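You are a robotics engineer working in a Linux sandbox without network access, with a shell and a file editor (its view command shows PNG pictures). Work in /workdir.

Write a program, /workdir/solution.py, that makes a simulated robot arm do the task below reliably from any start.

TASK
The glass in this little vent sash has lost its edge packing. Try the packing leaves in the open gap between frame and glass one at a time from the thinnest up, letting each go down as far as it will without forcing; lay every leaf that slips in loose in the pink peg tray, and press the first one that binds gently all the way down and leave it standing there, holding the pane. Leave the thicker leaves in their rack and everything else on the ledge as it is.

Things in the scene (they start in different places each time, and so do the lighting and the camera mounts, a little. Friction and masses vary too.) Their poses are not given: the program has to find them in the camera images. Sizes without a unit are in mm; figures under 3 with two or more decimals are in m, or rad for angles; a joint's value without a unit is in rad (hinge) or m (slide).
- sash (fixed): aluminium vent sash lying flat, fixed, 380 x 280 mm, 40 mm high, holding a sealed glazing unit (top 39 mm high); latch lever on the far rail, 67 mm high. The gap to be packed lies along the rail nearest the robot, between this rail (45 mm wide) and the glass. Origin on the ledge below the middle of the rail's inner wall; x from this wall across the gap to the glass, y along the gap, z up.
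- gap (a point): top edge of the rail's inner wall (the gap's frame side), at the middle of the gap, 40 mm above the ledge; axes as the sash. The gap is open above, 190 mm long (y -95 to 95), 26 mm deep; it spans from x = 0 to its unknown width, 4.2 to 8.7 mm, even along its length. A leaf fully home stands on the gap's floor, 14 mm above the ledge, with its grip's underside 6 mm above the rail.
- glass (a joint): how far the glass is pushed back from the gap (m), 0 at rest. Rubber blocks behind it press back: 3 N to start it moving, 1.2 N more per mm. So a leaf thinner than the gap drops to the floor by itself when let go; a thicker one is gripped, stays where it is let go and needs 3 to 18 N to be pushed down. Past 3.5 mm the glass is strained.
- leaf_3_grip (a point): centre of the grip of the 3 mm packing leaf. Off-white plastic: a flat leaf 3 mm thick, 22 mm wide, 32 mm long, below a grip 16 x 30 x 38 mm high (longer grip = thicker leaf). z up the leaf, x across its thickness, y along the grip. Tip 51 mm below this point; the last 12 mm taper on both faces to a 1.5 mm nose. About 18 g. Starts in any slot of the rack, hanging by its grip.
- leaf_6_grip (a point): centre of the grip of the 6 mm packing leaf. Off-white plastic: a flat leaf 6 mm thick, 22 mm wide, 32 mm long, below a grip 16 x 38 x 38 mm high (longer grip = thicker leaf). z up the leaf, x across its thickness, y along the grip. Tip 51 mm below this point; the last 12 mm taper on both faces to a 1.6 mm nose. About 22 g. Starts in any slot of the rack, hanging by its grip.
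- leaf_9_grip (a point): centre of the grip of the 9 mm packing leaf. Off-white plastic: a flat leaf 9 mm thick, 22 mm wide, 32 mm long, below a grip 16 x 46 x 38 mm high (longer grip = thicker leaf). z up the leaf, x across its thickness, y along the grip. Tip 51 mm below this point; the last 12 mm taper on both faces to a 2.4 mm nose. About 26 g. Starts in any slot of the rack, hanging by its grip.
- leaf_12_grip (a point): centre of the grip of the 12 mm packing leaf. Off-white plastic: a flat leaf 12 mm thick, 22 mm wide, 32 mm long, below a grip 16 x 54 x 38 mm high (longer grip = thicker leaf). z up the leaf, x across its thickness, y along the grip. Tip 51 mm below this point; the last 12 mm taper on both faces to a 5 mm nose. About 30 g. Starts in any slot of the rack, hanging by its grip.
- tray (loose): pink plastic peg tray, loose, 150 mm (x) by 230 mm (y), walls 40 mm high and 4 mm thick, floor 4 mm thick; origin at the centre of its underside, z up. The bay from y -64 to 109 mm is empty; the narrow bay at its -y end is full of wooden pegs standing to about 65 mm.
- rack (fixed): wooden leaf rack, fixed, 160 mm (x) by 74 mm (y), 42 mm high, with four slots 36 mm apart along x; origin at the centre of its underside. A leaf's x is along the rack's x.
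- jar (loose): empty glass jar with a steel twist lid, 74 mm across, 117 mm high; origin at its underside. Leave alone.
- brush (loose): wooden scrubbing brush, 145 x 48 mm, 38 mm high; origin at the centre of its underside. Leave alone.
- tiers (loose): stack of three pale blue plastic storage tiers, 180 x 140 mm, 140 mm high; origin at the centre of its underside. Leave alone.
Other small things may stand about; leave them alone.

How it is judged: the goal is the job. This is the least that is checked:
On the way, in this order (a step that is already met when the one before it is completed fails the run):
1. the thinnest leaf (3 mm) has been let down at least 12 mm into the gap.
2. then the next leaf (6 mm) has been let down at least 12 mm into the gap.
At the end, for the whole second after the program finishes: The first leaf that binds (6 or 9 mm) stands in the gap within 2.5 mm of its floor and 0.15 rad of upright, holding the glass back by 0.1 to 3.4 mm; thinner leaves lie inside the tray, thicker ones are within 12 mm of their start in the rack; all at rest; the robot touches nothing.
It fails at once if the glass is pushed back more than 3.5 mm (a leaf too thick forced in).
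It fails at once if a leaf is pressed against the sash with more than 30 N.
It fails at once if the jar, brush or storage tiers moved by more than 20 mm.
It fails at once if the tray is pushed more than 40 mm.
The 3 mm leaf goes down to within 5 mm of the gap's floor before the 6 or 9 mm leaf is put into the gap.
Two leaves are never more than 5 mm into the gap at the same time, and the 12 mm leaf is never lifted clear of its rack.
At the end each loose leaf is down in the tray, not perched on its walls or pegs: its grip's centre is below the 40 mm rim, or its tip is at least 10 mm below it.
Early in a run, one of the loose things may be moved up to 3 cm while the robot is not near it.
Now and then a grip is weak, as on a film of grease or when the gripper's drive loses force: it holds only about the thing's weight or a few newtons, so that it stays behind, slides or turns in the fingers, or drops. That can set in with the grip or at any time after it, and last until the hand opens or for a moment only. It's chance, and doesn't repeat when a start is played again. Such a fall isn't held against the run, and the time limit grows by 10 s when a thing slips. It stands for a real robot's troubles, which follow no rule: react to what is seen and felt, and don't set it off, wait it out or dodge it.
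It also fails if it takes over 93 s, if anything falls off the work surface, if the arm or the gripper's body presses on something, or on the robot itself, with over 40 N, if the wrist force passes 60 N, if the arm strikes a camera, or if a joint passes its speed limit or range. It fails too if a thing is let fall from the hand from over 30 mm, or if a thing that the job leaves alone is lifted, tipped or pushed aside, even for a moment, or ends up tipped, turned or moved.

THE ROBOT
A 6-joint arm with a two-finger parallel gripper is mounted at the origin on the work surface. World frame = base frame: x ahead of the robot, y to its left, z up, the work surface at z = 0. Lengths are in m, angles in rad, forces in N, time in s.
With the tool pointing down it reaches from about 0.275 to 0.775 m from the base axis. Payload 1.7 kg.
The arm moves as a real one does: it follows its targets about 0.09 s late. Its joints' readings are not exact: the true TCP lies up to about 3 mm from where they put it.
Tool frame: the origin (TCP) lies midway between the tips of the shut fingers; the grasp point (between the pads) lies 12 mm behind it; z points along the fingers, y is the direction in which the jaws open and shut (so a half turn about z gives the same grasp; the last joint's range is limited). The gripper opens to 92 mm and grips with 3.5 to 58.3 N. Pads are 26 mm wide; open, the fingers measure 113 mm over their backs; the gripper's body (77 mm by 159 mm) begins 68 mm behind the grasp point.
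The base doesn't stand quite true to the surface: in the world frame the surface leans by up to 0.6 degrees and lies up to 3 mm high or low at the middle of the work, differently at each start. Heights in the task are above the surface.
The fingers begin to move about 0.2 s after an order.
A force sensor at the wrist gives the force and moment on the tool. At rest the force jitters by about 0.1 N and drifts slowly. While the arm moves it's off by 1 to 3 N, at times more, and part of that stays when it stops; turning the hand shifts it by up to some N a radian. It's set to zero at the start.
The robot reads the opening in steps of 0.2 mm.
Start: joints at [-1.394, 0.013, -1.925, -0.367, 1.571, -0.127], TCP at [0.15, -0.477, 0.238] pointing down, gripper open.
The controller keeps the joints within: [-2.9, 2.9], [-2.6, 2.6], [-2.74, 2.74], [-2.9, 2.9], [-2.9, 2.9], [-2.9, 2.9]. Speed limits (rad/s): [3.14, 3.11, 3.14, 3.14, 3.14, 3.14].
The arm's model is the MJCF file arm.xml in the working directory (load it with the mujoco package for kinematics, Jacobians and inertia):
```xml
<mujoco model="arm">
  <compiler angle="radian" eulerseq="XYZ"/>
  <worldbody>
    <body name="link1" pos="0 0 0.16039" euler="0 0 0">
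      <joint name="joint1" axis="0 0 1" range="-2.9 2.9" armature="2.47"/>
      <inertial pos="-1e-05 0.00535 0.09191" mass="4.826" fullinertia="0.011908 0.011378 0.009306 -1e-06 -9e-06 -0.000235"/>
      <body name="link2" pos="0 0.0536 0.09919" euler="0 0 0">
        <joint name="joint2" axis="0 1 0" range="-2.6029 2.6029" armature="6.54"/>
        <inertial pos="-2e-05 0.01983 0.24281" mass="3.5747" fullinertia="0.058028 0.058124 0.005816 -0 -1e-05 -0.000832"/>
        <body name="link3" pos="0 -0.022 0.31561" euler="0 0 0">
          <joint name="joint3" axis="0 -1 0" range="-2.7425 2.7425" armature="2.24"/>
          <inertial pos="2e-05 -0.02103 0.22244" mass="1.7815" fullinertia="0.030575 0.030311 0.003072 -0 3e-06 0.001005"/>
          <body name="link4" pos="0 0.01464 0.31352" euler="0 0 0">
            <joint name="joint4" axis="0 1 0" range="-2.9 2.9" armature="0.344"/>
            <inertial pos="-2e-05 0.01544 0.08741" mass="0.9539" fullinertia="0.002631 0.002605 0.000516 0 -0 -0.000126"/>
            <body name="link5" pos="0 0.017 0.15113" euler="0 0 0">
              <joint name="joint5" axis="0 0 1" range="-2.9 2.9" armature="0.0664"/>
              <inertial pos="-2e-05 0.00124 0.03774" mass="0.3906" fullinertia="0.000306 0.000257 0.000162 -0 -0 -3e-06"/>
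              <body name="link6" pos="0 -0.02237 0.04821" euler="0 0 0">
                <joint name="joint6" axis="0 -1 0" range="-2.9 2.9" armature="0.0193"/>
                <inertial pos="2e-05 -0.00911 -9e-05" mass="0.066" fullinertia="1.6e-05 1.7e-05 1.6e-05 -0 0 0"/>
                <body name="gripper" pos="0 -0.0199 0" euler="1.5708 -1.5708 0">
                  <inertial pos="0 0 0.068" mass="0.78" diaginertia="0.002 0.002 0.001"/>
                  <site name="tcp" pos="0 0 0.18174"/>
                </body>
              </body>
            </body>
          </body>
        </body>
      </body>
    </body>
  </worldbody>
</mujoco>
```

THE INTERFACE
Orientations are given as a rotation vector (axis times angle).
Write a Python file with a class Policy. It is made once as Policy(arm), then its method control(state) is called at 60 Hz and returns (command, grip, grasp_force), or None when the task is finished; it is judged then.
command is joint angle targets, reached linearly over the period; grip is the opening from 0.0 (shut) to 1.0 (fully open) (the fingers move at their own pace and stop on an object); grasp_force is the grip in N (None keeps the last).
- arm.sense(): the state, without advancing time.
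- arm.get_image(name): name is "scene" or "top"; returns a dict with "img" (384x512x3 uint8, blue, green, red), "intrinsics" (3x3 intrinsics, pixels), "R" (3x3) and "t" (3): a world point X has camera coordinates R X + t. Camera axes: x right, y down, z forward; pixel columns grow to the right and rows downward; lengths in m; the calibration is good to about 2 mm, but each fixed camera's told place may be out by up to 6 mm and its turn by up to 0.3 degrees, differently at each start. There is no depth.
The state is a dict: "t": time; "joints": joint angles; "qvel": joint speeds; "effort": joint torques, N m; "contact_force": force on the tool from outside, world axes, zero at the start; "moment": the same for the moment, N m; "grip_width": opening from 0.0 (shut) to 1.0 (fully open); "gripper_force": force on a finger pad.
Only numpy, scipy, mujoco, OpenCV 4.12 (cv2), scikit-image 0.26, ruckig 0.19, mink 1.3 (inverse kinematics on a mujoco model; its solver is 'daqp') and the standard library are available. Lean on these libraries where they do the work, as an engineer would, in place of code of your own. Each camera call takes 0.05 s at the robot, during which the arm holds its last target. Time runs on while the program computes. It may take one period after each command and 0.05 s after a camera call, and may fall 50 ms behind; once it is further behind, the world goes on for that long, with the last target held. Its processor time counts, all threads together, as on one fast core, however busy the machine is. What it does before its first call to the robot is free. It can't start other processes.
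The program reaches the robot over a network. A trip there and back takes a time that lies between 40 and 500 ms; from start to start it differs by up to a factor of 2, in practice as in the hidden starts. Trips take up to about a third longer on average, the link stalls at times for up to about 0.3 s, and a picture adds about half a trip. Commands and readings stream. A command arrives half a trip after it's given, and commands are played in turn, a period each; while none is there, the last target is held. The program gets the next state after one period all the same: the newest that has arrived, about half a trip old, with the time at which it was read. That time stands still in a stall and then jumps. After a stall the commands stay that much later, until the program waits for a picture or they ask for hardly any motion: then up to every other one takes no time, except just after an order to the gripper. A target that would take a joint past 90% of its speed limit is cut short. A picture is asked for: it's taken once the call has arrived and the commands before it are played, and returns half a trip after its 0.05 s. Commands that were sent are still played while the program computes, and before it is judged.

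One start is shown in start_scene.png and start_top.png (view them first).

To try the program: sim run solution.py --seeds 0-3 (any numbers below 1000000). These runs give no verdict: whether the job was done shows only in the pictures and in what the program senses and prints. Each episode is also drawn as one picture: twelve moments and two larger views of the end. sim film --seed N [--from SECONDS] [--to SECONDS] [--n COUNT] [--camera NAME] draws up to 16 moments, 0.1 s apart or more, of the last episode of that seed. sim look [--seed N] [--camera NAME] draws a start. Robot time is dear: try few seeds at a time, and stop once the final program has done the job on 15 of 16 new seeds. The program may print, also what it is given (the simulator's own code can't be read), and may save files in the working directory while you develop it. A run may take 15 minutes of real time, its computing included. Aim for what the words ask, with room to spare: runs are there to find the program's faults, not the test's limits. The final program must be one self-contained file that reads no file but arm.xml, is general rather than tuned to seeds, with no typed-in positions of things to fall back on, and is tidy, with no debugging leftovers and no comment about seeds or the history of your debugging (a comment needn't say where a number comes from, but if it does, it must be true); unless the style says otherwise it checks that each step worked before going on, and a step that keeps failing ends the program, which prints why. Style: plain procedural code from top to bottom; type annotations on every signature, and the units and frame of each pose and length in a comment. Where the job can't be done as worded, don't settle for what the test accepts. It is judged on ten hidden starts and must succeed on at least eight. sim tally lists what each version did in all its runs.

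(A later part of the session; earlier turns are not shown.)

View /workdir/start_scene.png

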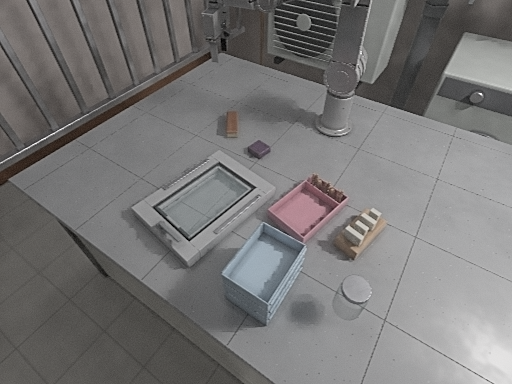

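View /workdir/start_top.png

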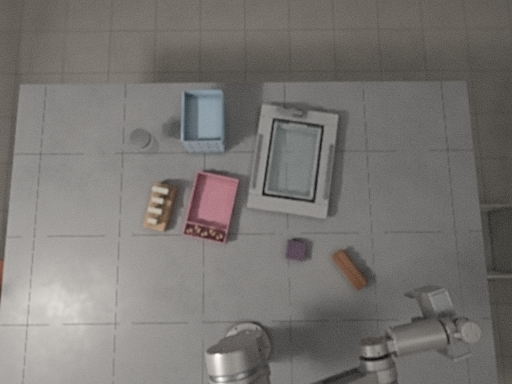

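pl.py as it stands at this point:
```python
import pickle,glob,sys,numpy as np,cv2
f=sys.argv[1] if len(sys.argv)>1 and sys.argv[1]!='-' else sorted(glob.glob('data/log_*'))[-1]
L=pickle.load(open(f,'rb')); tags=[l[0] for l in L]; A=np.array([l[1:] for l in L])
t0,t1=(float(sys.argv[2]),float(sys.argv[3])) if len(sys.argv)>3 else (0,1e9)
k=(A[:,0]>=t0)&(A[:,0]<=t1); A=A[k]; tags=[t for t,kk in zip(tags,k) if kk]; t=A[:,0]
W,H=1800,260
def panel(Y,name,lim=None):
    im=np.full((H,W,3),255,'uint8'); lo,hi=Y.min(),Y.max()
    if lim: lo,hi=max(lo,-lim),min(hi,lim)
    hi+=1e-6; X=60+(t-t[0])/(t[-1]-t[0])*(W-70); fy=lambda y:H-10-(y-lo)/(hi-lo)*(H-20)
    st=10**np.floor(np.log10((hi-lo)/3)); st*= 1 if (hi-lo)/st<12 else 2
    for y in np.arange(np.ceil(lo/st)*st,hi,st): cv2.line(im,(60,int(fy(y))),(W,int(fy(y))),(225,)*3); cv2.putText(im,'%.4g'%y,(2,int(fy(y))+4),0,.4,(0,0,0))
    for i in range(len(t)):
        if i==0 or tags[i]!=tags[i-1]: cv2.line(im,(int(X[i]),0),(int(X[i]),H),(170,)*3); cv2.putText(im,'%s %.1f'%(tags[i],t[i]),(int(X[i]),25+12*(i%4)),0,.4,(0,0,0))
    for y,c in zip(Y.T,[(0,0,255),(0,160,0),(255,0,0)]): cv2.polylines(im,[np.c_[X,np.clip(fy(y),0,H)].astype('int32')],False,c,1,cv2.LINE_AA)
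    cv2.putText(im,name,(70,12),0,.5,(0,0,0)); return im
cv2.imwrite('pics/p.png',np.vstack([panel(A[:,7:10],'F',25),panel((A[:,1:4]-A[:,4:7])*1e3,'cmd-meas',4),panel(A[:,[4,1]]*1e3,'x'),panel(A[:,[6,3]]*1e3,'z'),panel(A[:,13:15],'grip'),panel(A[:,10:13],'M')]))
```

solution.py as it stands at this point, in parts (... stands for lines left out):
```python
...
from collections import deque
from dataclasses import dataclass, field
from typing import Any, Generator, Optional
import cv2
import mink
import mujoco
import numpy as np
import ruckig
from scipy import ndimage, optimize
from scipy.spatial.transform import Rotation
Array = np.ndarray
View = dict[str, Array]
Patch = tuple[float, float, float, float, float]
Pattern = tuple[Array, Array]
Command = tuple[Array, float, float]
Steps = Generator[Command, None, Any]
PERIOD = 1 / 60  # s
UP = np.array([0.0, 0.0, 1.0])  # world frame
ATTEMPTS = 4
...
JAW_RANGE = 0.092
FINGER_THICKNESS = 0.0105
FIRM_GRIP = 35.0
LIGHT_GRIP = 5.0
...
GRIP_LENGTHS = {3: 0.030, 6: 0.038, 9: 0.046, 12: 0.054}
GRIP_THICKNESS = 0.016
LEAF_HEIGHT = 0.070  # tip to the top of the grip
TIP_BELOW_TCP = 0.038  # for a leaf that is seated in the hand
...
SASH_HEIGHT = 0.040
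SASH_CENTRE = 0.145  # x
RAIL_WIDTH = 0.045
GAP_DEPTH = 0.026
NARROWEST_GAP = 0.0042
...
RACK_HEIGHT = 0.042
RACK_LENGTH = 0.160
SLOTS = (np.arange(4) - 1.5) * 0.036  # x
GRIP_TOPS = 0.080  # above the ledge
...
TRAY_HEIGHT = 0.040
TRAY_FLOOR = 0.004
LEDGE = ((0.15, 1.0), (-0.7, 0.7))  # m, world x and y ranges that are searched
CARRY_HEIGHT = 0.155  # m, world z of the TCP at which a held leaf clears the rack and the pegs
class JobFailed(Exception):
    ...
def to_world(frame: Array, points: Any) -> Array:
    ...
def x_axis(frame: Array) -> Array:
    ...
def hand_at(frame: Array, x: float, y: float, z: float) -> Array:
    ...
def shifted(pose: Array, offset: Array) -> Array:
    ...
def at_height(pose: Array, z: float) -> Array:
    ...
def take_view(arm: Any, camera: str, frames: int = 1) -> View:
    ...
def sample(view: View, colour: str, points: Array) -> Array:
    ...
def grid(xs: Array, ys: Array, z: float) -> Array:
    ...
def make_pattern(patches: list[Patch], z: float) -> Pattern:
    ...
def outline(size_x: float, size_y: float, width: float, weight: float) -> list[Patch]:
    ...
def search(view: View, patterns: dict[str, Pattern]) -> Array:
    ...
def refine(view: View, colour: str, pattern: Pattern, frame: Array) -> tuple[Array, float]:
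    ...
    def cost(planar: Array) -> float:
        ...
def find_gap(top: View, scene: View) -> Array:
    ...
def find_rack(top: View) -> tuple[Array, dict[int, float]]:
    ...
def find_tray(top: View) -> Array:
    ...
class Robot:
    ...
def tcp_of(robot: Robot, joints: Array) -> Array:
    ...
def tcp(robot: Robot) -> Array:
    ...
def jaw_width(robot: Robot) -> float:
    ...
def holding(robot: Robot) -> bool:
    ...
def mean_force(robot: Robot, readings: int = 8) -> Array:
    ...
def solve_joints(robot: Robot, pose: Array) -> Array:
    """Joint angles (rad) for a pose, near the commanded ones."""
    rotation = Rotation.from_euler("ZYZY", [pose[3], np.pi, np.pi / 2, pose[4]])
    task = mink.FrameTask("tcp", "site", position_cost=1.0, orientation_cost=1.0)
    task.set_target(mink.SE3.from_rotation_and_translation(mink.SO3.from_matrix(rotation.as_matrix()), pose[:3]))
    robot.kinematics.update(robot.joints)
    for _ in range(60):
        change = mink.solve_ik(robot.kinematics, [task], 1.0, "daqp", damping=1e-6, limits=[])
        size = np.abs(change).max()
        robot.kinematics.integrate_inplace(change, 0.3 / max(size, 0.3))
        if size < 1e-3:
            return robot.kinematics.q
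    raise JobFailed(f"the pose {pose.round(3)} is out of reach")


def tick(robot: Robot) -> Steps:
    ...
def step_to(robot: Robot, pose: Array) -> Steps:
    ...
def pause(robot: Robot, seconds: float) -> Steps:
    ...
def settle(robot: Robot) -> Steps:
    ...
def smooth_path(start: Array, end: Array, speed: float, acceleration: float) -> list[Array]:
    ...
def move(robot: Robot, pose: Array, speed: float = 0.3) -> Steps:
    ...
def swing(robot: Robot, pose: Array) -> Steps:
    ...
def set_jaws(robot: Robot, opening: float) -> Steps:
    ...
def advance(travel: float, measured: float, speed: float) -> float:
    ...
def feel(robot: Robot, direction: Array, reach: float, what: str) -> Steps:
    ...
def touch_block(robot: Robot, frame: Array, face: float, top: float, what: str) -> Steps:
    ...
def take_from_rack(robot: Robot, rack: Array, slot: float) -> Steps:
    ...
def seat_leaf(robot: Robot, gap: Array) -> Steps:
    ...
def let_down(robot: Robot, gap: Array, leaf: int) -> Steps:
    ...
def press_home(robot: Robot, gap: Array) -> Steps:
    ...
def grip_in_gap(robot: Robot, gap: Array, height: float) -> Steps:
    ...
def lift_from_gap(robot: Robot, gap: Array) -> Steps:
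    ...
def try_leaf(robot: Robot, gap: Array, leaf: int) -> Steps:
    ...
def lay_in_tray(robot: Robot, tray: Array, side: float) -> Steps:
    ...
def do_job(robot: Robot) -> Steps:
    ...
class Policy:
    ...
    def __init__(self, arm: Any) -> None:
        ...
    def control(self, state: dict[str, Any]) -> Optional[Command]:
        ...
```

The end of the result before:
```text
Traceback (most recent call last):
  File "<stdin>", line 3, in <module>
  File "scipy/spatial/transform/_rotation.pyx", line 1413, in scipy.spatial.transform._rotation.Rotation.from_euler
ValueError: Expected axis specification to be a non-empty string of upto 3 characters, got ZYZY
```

```bash
cd /workdir; sed -i 's|Rotation.from_euler("ZYZY", \[pose\[3\], np.pi, np.pi / 2, pose\[4\]\])|Rotation.from_euler("ZY", [pose[3] + np.pi / 2, pose[4] + np.pi])|' solution.py; sed -i "s|f=sys.argv\[1\] if.*|import os; f='data/log_%s.pkl'%sys.argv[1] if len(sys.argv)>1 and sys.argv[1]!='-' else max(glob.glob('data/log_*'),key=os.path.getmtime)|" pl.py; cat solution.py dev.py > exp.py; sim run exp.py --seeds 0-1; python3 pl.py
```

View /workdir/pics/p.png

```text
seed 0: ran (74.84 s, 0.88 s of it while the program computed)
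  peaks (forces smoothed over 0.04 s; joint_speed as a share of its limit): {'wrist_N': 36.71, 'joint_speed': 0.5}
  printed:
    log 14652922
        touch_block [ 0.5206 -0.1991  0.0429 -0.2144] from [ 0.5193 -0.1988  0.04   -0.2144]
        touch_block [ 0.5042  0.3472  0.0482 -0.2548] from [ 0.5092  0.3459  0.042  -0.2548]
    27.4 s: 3 mm leaf: loose
    49.5 s: 6 mm leaf: loose
    pressed to 0.0 mm above the floor against 5.3 N
    72.9 s: 9 mm leaf: binds
    done: the 9 mm leaf holds the pane
seed 1: ran (53.13 s, 0.7 s of it while the program computed)
  peaks (forces smoothed over 0.04 s; joint_speed as a share of its limit): {'wrist_N': 37.82, 'joint_speed': 0.49}
  printed:
    log 14652920
        touch_block [ 0.5108 -0.1364  0.0415  0.199 ] from [ 0.5114 -0.1362  0.04    0.199 ]
        touch_block [0.5037 0.3059 0.0437 0.0275] from [0.4995 0.3058 0.042  0.0275]
    29.3 s: 3 mm leaf: loose
    pressed to -0.3 mm above the floor against 3.8 N
    51.2 s: 6 mm leaf: binds
    done: the 6 mm leaf holds the pane
seed 0 drawn, picture: /workdir/pics/film_20_0.png
seed 1 drawn, picture: /workdir/pics/film_20_1.png
2 run
```

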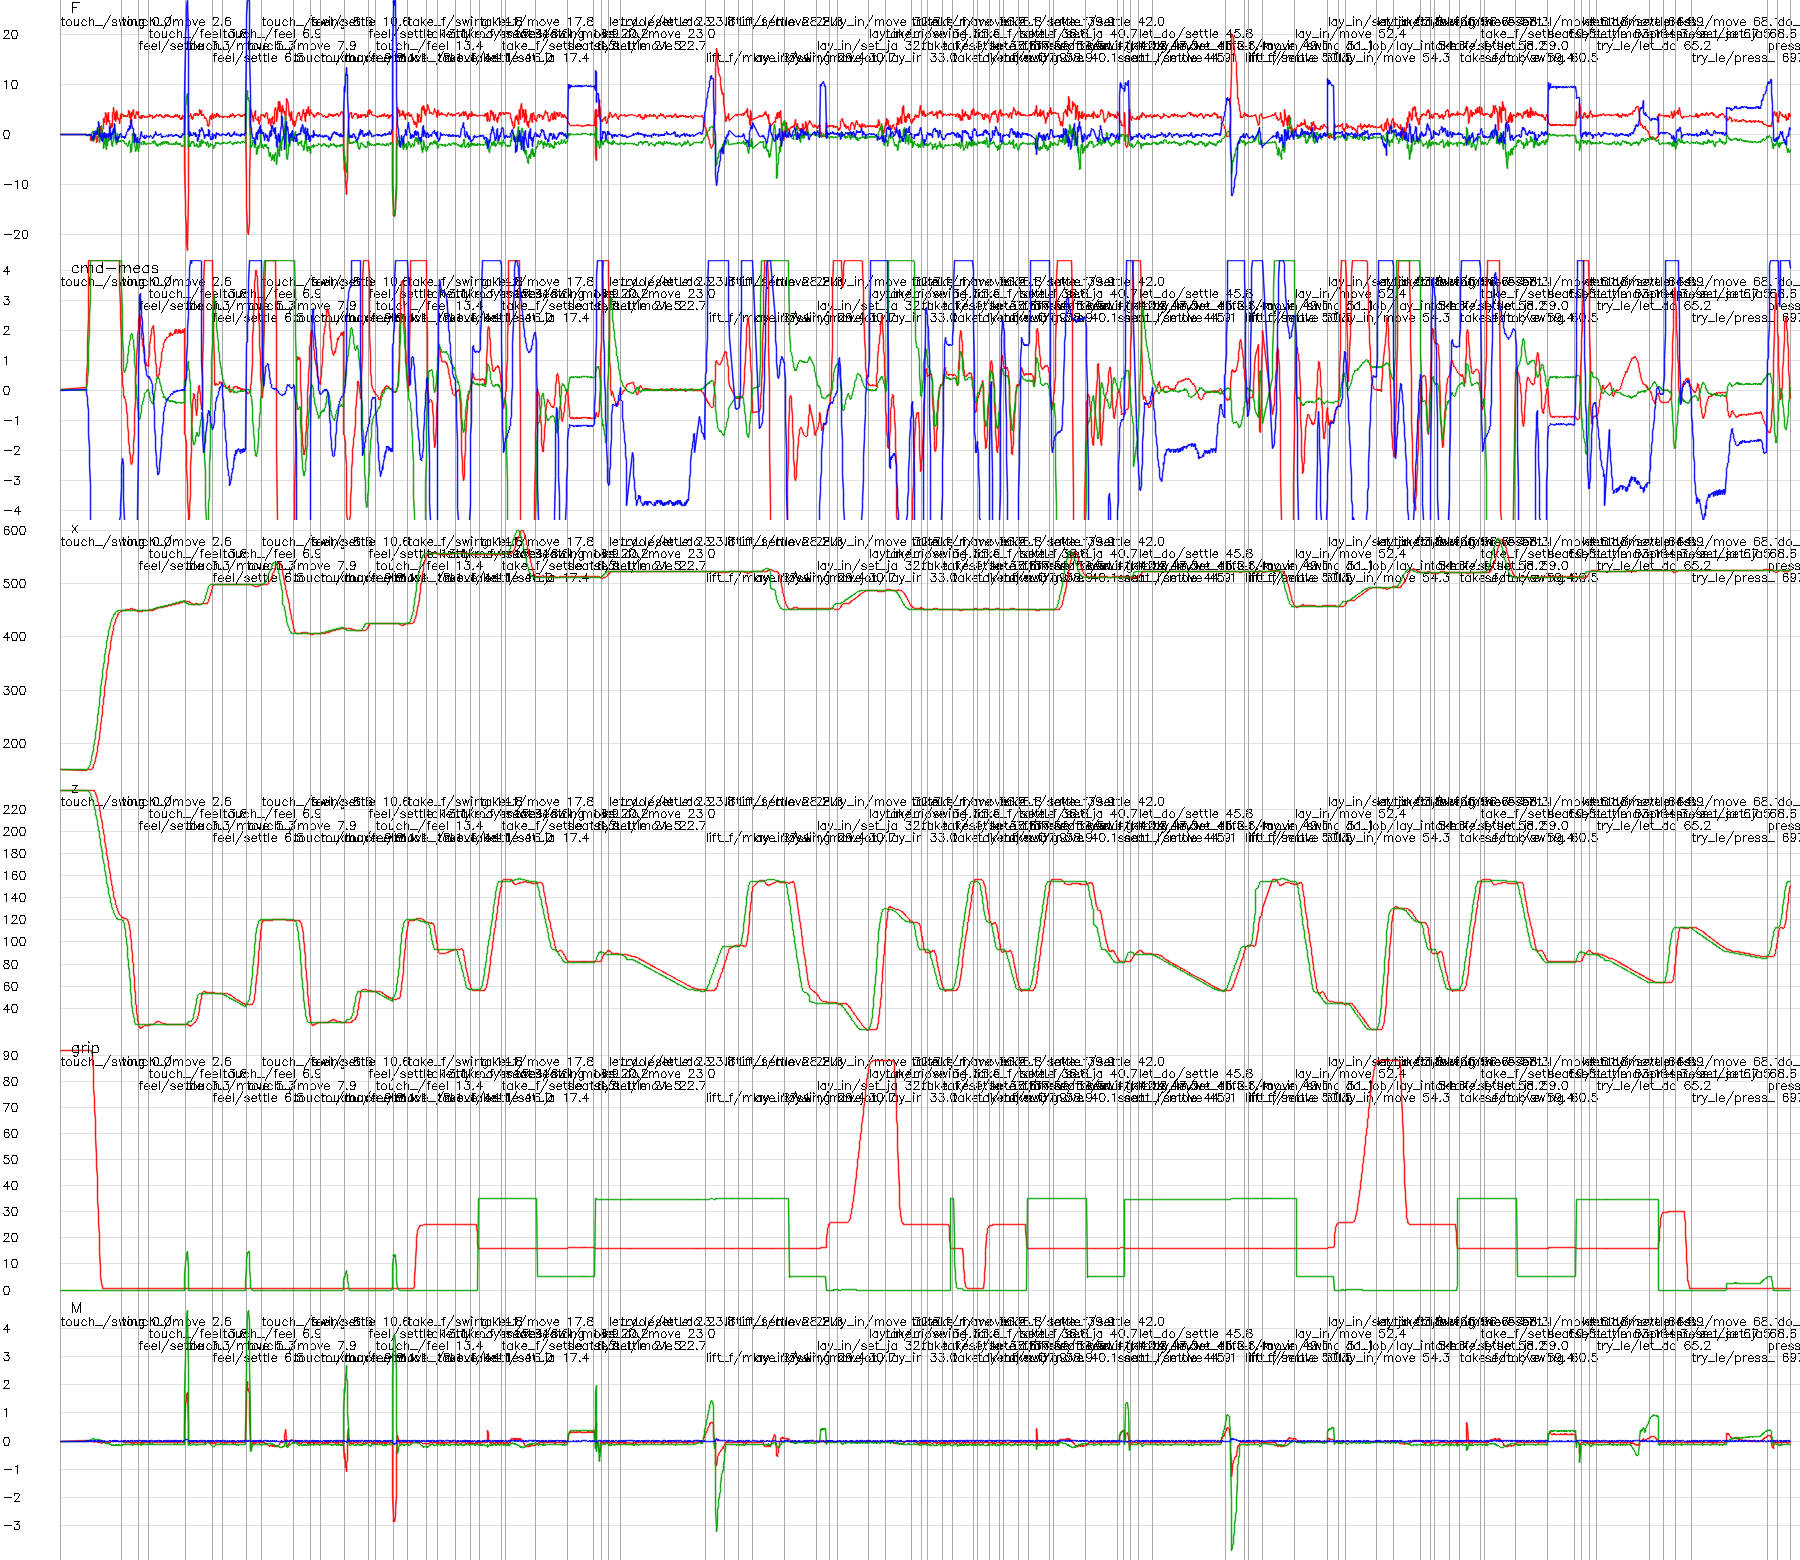

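View /workdir/pics/film_20_0.png

```bash
cd /workdir; sim tally; python3 - <<'E'
import pickle,numpy as np
np.set_printoptions(precision=2,suppress=True,linewidth=200)
L=pickle.load(open('data/log_14652922.pkl','rb'))
for a,b in((5.1,5.6),(7.8,8.25),(49.1,50.1)):
  for l in L:
    if a<l[1]<b: A=np.array(l[1:]); print(l[0],'%.3f'%A[0],A[1:4]*1e3,A[4:7]*1e3,A[7:10])
  print()
E
```

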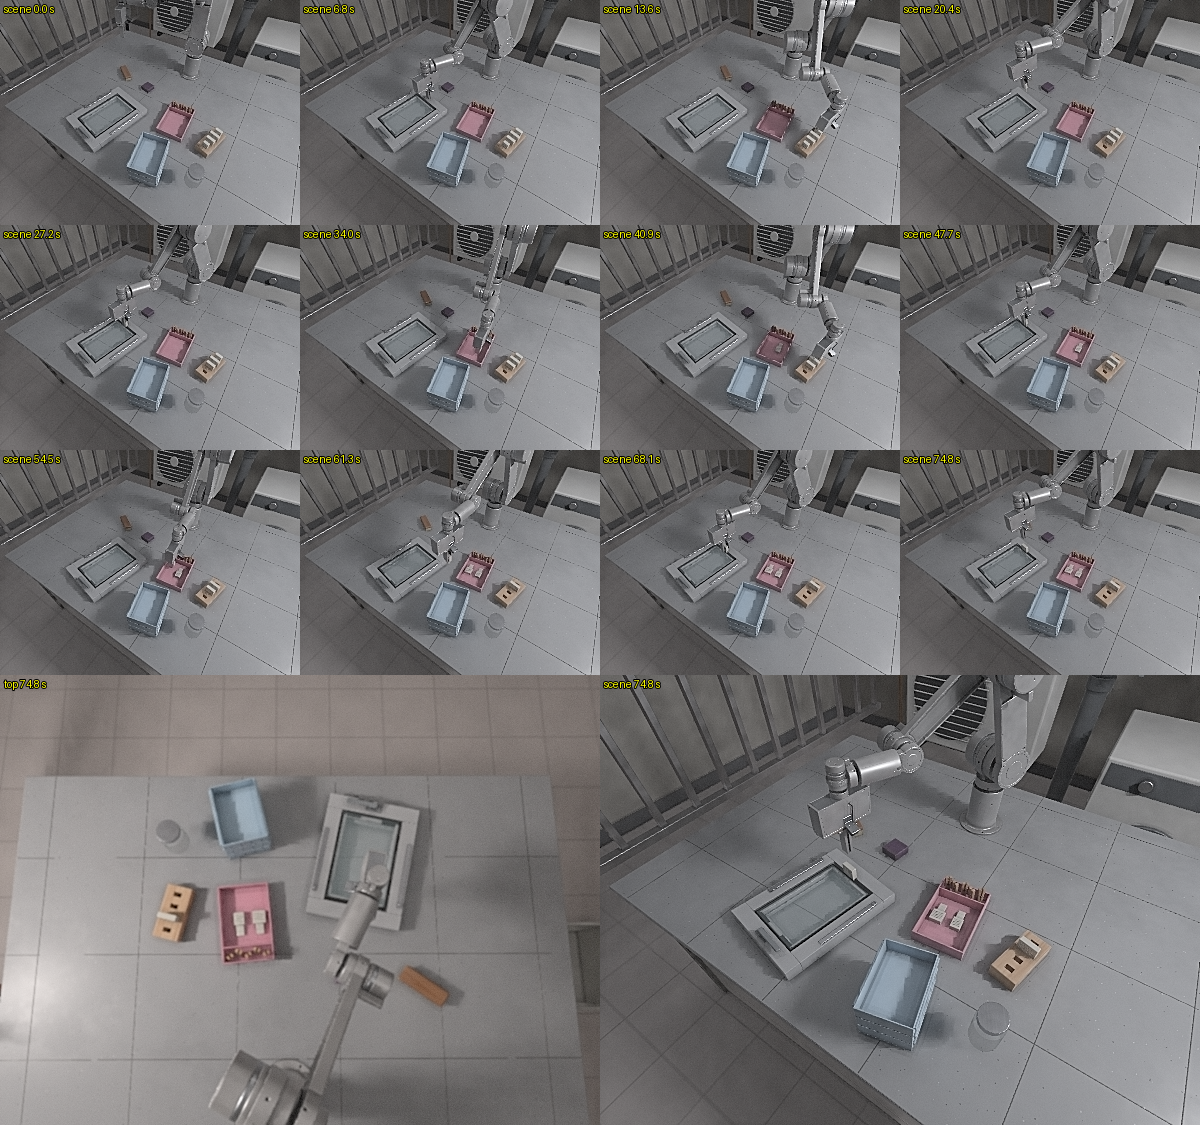

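```text
version 1, grab.py: 4 runs, on seeds 0-3; peak wrist force 0 N, highest fall 0 mm, largest shift of a thing to be left alone 0 mm
version 2, grab.py: 12 runs, on seeds 4-15; peak wrist force 0 N, highest fall 0 mm, largest shift of a thing to be left alone 0 mm
version 3, exp.py: 1 runs, on seeds 0; peak wrist force 28 N, highest fall 0 mm, largest shift of a thing to be left alone 0 mm
version 4, exp.py: 1 runs, on seeds 1; peak wrist force 1 N, highest fall 0 mm, largest shift of a thing to be left alone 0 mm
version 5, exp.py: 2 runs, on seeds 0-1; peak wrist force 38 N, highest fall 1 mm, largest shift of a thing to be left alone 0 mm
The program as it stands hasn't run.
touch_/feel 5.108 [ 466.2  -187.21   25.  ] [ 464.31 -186.8    25.02] [ 3.26 -1.85 -0.3 ]
touch_/feel 5.125 [ 466.4  -187.25   25.  ] [ 464.49 -186.84   25.03] [ 3.04 -1.83 -0.38]
touch_/feel 5.133 [ 466.59 -187.29   25.  ] [ 464.6  -186.88   25.03] [ 3.17 -1.93 -0.53]
touch_/feel 5.158 [ 466.79 -187.34   25.  ] [ 464.85 -186.91   25.  ] [ 3.09 -2.09 -0.61]
touch_/feel 5.175 [ 466.98 -187.38   25.  ] [ 465.08 -186.93   25.01] [ 3.37 -2.39 -0.24]
touch_/feel 5.192 [ 467.18 -187.42   25.  ] [ 465.24 -187.01   24.99] [ 3.34 -2.34 -0.08]
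touch_/feel 5.208 [ 467.37 -187.46   25.  ] [ 465.45 -187.06   25.  ] [ 3.6  -2.19 -0.19]
touch_/feel 5.217 [ 467.57 -187.51   25.  ] [ 465.56 -187.08   25.01] [ 3.83 -2.17  0.15]
touch_/feel 5.242 [ 467.76 -187.55   25.  ] [ 465.84 -187.14   25.  ] [ 3.72 -2.13  0.1 ]
touch_/feel 5.258 [ 467.96 -187.59   25.  ] [ 466.03 -187.17   24.99] [ 3.71 -2.1   0.09]
touch_/feel 5.267 [ 468.15 -187.64   25.  ] [ 466.14 -187.2    25.02] [ 3.9  -2.24  0.01]
touch_/feel 5.283 [ 468.35 -187.68   25.  ] [ 466.29 -187.24   24.98] [ 0.93 -1.19  1.12]
touch_/feel 5.300 [ 464.92 -186.93   25.  ] [ 466.39 -187.23   24.92] [-6.3   1.08  7.95]
touch_/move 5.325 [ 464.91 -186.93   25.01] [ 466.44 -187.27   24.84] [-13.87   4.8   17.97]
touch_/move 5.333 [ 464.84 -186.91   25.06] [ 466.42 -187.28   24.81] [-16.03   5.62  20.07]
touch_/move 5.350 [ 464.67 -186.88   25.22] [ 466.46 -187.28   24.81] [-18.55   6.79  22.57]
touch_/move 5.375 [ 464.34 -186.8    25.51] [ 466.47 -187.29   24.81] [-20.59   7.21  24.53]
touch_/move 5.383 [ 463.88 -186.7    25.91] [ 466.48 -187.3    24.82] [-21.45   7.49  25.35]
touch_/move 5.408 [ 463.35 -186.59   26.37] [ 466.49 -187.3    24.82] [-23.11   8.24  26.98]
touch_/move 5.417 [ 462.81 -186.47   26.85] [ 466.47 -187.31   24.79] [-22.44   8.08  27.03]
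touch_/move 5.442 [ 462.31 -186.36   27.29] [ 466.43 -187.31   24.8 ] [-11.84   2.21  19.32]
touch_/move 5.458 [ 461.9  -186.27   27.64] [ 466.22 -187.12   24.51] [ 2.95 -2.47 -0.  ]
touch_/move 5.475 [ 461.65 -186.22   27.87] [ 466.06 -186.96   24.4 ] [ 3.86 -1.24  0.13]
touch_/move 5.492 [ 461.53 -186.19   27.97] [ 465.79 -186.81   24.2 ] [ 3.75 -2.45  0.7 ]
touch_/move 5.508 [ 461.5  -186.19   28.  ] [ 465.43 -186.61   23.94] [ 3.68 -1.97 -0.29]
touch_/move 5.525 [ 461.5  -186.19   28.  ] [ 465.   -186.37   23.73] [ 3.99 -2.36  0.41]
touch_/move 5.533 [ 461.5  -186.19   28.  ] [ 464.8  -186.26   23.69] [ 4.16 -2.   -0.19]
touch_/move 5.558 [ 461.5  -186.19   28.01] [ 464.05 -185.85   23.64] [ 4.14 -1.86  0.25]
touch_/move 5.575 [ 461.5  -186.19   28.07] [ 463.56 -185.54   23.78] [ 3.57 -1.7  -0.17]
touch_/move 5.592 [ 461.5  -186.19   28.25] [ 463.09 -185.25   24.05] [ 3.2  -1.41  0.01]

touch_/feel 7.825 [ 498.63 -194.27   41.8 ] [ 498.61 -194.26   43.78] [ 4.01 -1.47 -0.13]
touch_/feel 7.833 [ 498.63 -194.27   41.6 ] [ 498.61 -194.24   43.66] [ 3.94 -1.5   0.16]
touch_/feel 7.858 [ 498.63 -194.27   41.4 ] [ 498.61 -194.21   43.34] [ 4.18 -1.67  0.44]
touch_/feel 7.875 [ 498.63 -194.27   41.2 ] [ 498.6  -194.22   43.15] [ 4.06 -1.35  0.26]
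touch_/feel 7.892 [ 498.63 -194.27   41.  ] [ 498.62 -194.25   42.97] [ 2.21 -0.57  5.11]
touch_/feel 7.908 [ 498.63 -194.27   44.42] [ 498.68 -194.28   42.92] [-9.73  4.84 18.36]
touch_/move 7.917 [ 498.63 -194.27   44.43] [ 498.68 -194.28   42.87] [-14.11   7.22  23.64]
touch_/move 7.942 [ 498.63 -194.27   44.5 ] [ 498.74 -194.29   42.88] [-18.9    8.81  29.07]
touch_/move 7.958 [ 498.63 -194.27   44.67] [ 498.72 -194.29   42.85] [-18.99   7.7   28.55]
touch_/move 7.975 [ 498.63 -194.27   45.01] [ 498.74 -194.3    42.88] [-19.15   7.16  28.08]
touch_/move 7.992 [ 498.63 -194.27   45.58] [ 498.74 -194.28   42.85] [-20.03   7.45  29.2 ]
touch_/move 8.008 [ 498.63 -194.27   46.42] [ 498.75 -194.28   42.85] [-19.54   7.34  30.02]
touch_/move 8.025 [ 498.63 -194.27   47.59] [ 498.72 -194.27   42.85] [-17.74   6.53  29.39]
touch_/move 8.042 [ 498.63 -194.27   49.09] [ 498.72 -194.28   42.87] [-15.68   5.74  24.28]
touch_/move 8.058 [ 498.63 -194.27   50.92] [ 498.66 -194.27   42.88] [-9.65  2.94 16.19]
touch_/move 8.075 [ 498.63 -194.27   53.09] [ 498.66 -194.24   42.95] [-0.51 -1.    8.28]
touch_/move 8.083 [ 498.63 -194.27   55.59] [ 498.65 -194.22   42.99] [ 3.14 -2.77  5.13]
touch_/move 8.108 [ 498.63 -194.27   58.42] [ 498.52 -194.12   43.04] [ 5.28 -2.66  1.91]
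touch_/move 8.125 [ 498.63 -194.27   61.59] [ 498.35 -194.03   43.03] [ 4.65 -2.15  1.34]
touch_/move 8.133 [ 498.63 -194.27   65.05] [ 498.23 -193.97   43.04] [ 4.6  -2.38  0.71]
touch_/move 8.158 [ 498.63 -194.27   68.75] [ 497.73 -193.7    43.12] [ 3.52 -1.86 -0.52]
touch_/move 8.175 [ 498.63 -194.27   72.64] [ 497.33 -193.5    43.36] [ 3.47 -1.41 -0.58]
touch_/move 8.192 [ 498.63 -194.27   76.66] [ 496.89 -193.26   43.83] [ 3.77 -1.19 -0.8 ]
touch_/move 8.208 [ 498.63 -194.27   80.75] [ 496.47 -193.02   44.65] [ 2.74 -1.18 -0.72]
touch_/move 8.225 [ 498.63 -194.27   84.87] [ 496.06 -192.81   45.82] [ 3.42 -1.3  -0.62]
touch_/move 8.242 [ 498.63 -194.27   88.95] [ 495.7  -192.62   47.42] [ 4.   -1.66 -0.95]

try_le/let_do 49.108 [ 523.64 -199.72   56.52] [ 523.68 -199.62   58.09] [ 4.07 -1.99  0.07]
try_le/let_do 49.125 [ 523.64 -199.72   56.45] [ 523.69 -199.64   57.91] [ 3.96 -1.56  0.2 ]
try_le/let_do 49.142 [ 523.64 -199.72   56.39] [ 523.67 -199.63   57.69] [ 3.28 -1.27  0.19]
try_le/let_do 49.158 [ 523.64 -199.72   56.32] [ 523.68 -199.64   57.49] [ 3.62 -1.54  0.1 ]
try_le/let_do 49.175 [ 523.64 -199.72   56.25] [ 523.68 -199.64   57.31] [ 3.46 -1.51  0.1 ]
try_le/let_do 49.192 [ 523.64 -199.72   56.19] [ 523.69 -199.63   57.12] [ 3.42 -1.42  0.03]
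try_le/let_do 49.208 [ 523.64 -199.72   56.12] [ 523.66 -199.62   56.9 ] [ 3.65 -1.21  0.22]
try_le/let_do 49.225 [ 523.64 -199.72   56.05] [ 523.63 -199.63   56.73] [ 3.38 -1.14 -0.1 ]
try_le/let_do 49.233 [ 523.64 -199.72   55.99] [ 523.63 -199.59   56.64] [ 3.36 -1.2  -0.09]
try_le/let_do 49.258 [ 523.64 -199.72   55.92] [ 523.6  -199.59   56.42] [ 3.51 -1.48 -0.16]
try_le/let_do 49.267 [ 523.64 -199.72   55.85] [ 523.59 -199.58   56.37] [ 3.59 -1.37 -0.2 ]
try_le/let_do 49.292 [ 523.64 -199.72   55.79] [ 523.62 -199.6    56.29] [ 3.56 -1.3   1.64]
try_le/let_do 49.308 [ 523.64 -199.72   55.72] [ 523.65 -199.62   56.26] [ 3.06 -0.98  2.25]
try_le/let_do 49.317 [ 523.64 -199.72   55.65] [ 523.67 -199.63   56.26] [ 2.81 -0.86  2.37]
try_le/let_do 49.342 [ 523.64 -199.72   55.59] [ 523.72 -199.68   56.28] [ 2.65 -0.86  2.42]
try_le/let_do 49.358 [ 523.64 -199.72   55.52] [ 523.74 -199.67   56.25] [ 2.43 -0.73  2.56]
try_le/let_do 49.367 [ 523.63 -199.72   55.45] [ 523.74 -199.67   56.25] [ 2.34 -0.67  2.72]
try_le/let_do 49.383 [ 523.63 -199.72   55.39] [ 523.76 -199.7    56.24] [ 2.15 -0.69  2.95]
try_le/let_do 49.408 [ 523.63 -199.72   55.32] [ 523.78 -199.68   56.21] [ 1.78 -0.69  3.4 ]
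try_le/let_do 49.417 [ 523.62 -199.71   55.25] [ 523.78 -199.68   56.18] [ 1.71 -0.48  3.77]
try_le/let_do 49.442 [ 523.62 -199.71   56.69] [ 523.83 -199.71   56.19] [ 1.3  -0.38  4.42]
lift_f/move 49.458 [ 523.62 -199.71   56.7 ] [ 523.84 -199.71   56.15] [ 0.99 -0.18  4.76]
lift_f/move 49.475 [ 523.62 -199.71   56.77] [ 523.88 -199.74   56.16] [ 0.71 -0.03  5.26]
lift_f/move 49.483 [ 523.62 -199.71   56.94] [ 523.87 -199.7    56.11] [0.52 0.12 5.74]
lift_f/move 49.500 [ 523.62 -199.71   57.29] [ 523.89 -199.75   56.1 ] [0.2  0.16 6.2 ]
lift_f/move 49.525 [ 523.62 -199.71   57.84] [ 523.95 -199.76   56.07] [-0.38  0.52  7.26]
lift_f/move 49.542 [ 523.62 -199.71   58.59] [ 523.94 -199.78   56.04] [-0.42  0.62  7.5 ]
lift_f/move 49.558 [ 523.62 -199.71   59.48] [ 523.96 -199.78   56.07] [-0.45  0.62  6.96]
lift_f/move 49.575 [ 523.62 -199.71   60.45] [ 523.94 -199.76   56.05] [-0.45  0.6   6.96]
lift_f/move 49.592 [ 523.62 -199.71   61.45] [ 523.93 -199.76   56.03] [-0.38  0.68  7.04]
lift_f/move 49.608 [ 523.62 -199.71   62.45] [ 523.95 -199.75   56.04] [-0.32  0.59  7.08]
lift_f/move 49.625 [ 523.62 -199.71   63.45] [ 523.93 -199.78   56.04] [-0.32  0.6   6.92]
lift_f/move 49.642 [ 523.62 -199.71   64.45] [ 523.94 -199.77   56.05] [-0.25  0.57  7.25]
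lift_f/move 49.658 [ 523.62 -199.71   65.45] [ 523.88 -199.75   56.05] [0.79 0.21 6.96]
lift_f/move 49.675 [ 523.62 -199.71   66.45] [ 523.8  -199.69   56.1 ] [ 2.7  -0.97  5.22]
lift_f/move 49.692 [ 523.62 -199.71   67.45] [ 523.6  -199.61   56.15] [ 4.83 -2.18  2.26]
lift_f/move 49.708 [ 523.62 -199.71   68.45] [ 523.38 -199.48   56.32] [ 6.39 -3.4  -1.43]
lift_f/move 49.725 [ 523.62 -199.71   69.45] [ 523.15 -199.32   56.6 ] [12.47 -5.12 -5.99]
lift_f/move 49.742 [ 523.62 -199.71   70.45] [ 523.   -199.13   57.05] [17.75 -6.9  -9.6 ]
lift_f/move 49.750 [ 523.62 -199.71   71.45] [ 522.99 -199.03   57.38] [ 20.34  -8.02 -12.1 ]
lift_f/move 49.775 [ 523.62 -199.71   72.45] [ 522.95 -198.74   58.49] [ 19.89  -5.69 -12.16]
lift_f/move 49.792 [ 523.62 -199.71   73.45] [ 522.99 -198.65   59.43] [ 19.59  -5.09 -11.73]
lift_f/move 49.800 [ 523.62 -199.71   74.45] [ 522.96 -198.64   59.89] [ 19.73  -5.4  -11.6 ]
lift_f/move 49.825 [ 523.62 -199.71   75.45] [ 523.   -198.6    61.45] [ 18.35  -4.5  -10.65]
lift_f/move 49.842 [ 523.62 -199.71   76.45] [ 522.99 -198.62   62.53] [ 17.24  -4.57 -10.49]
lift_f/move 49.858 [ 523.62 -199.71   77.45] [ 523.02 -198.64   63.64] [16.55 -4.   -9.6 ]
lift_f/move 49.867 [ 523.62 -199.71   78.45] [ 523.   -198.62   64.16] [16.3  -4.27 -9.37]
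lift_f/move 49.892 [ 523.62 -199.71   79.45] [ 522.96 -198.63   65.75] [15.59 -3.57 -8.38]
lift_f/move 49.908 [ 523.62 -199.71   80.45] [ 523.01 -198.65   66.87] [14.97 -3.46 -8.41]
lift_f/move 49.925 [ 523.62 -199.71   81.45] [ 522.96 -198.67   67.93] [14.38 -2.65 -7.84]
lift_f/move 49.942 [ 523.62 -199.71   82.45] [ 522.91 -198.64   68.92] [13.32 -2.93 -7.22]
lift_f/move 49.958 [ 523.62 -199.71   83.45] [ 522.89 -198.63   69.94] [12.06 -3.05 -6.8 ]
lift_f/move 49.975 [ 523.62 -199.71   84.45] [ 522.82 -198.6    70.92] [ 9.56 -2.75 -3.3 ]
lift_f/move 49.992 [ 523.62 -199.71   85.45] [ 522.73 -198.56   71.88] [ 7.33 -2.09 -1.85]
lift_f/move 50.008 [ 523.62 -199.71   86.45] [ 522.61 -198.56   72.83] [ 7.33 -1.79 -1.76]
lift_f/move 50.025 [ 523.62 -199.71   87.45] [ 522.47 -198.52   73.75] [ 6.88 -1.37 -1.4 ]
lift_f/move 50.042 [ 523.62 -199.71   88.45] [ 522.37 -198.47   74.71] [ 6.36 -1.36 -1.7 ]
lift_f/move 50.058 [ 523.62 -199.71   89.45] [ 522.23 -198.47   75.65] [ 5.82 -1.3  -1.2 ]
lift_f/move 50.075 [ 523.62 -199.71   90.45] [ 522.12 -198.47   76.65] [ 5.64 -1.7  -1.19]
lift_f/move 50.092 [ 523.62 -199.71   91.45] [ 522.02 -198.49   77.65] [ 5.14 -0.93 -1.22]
```

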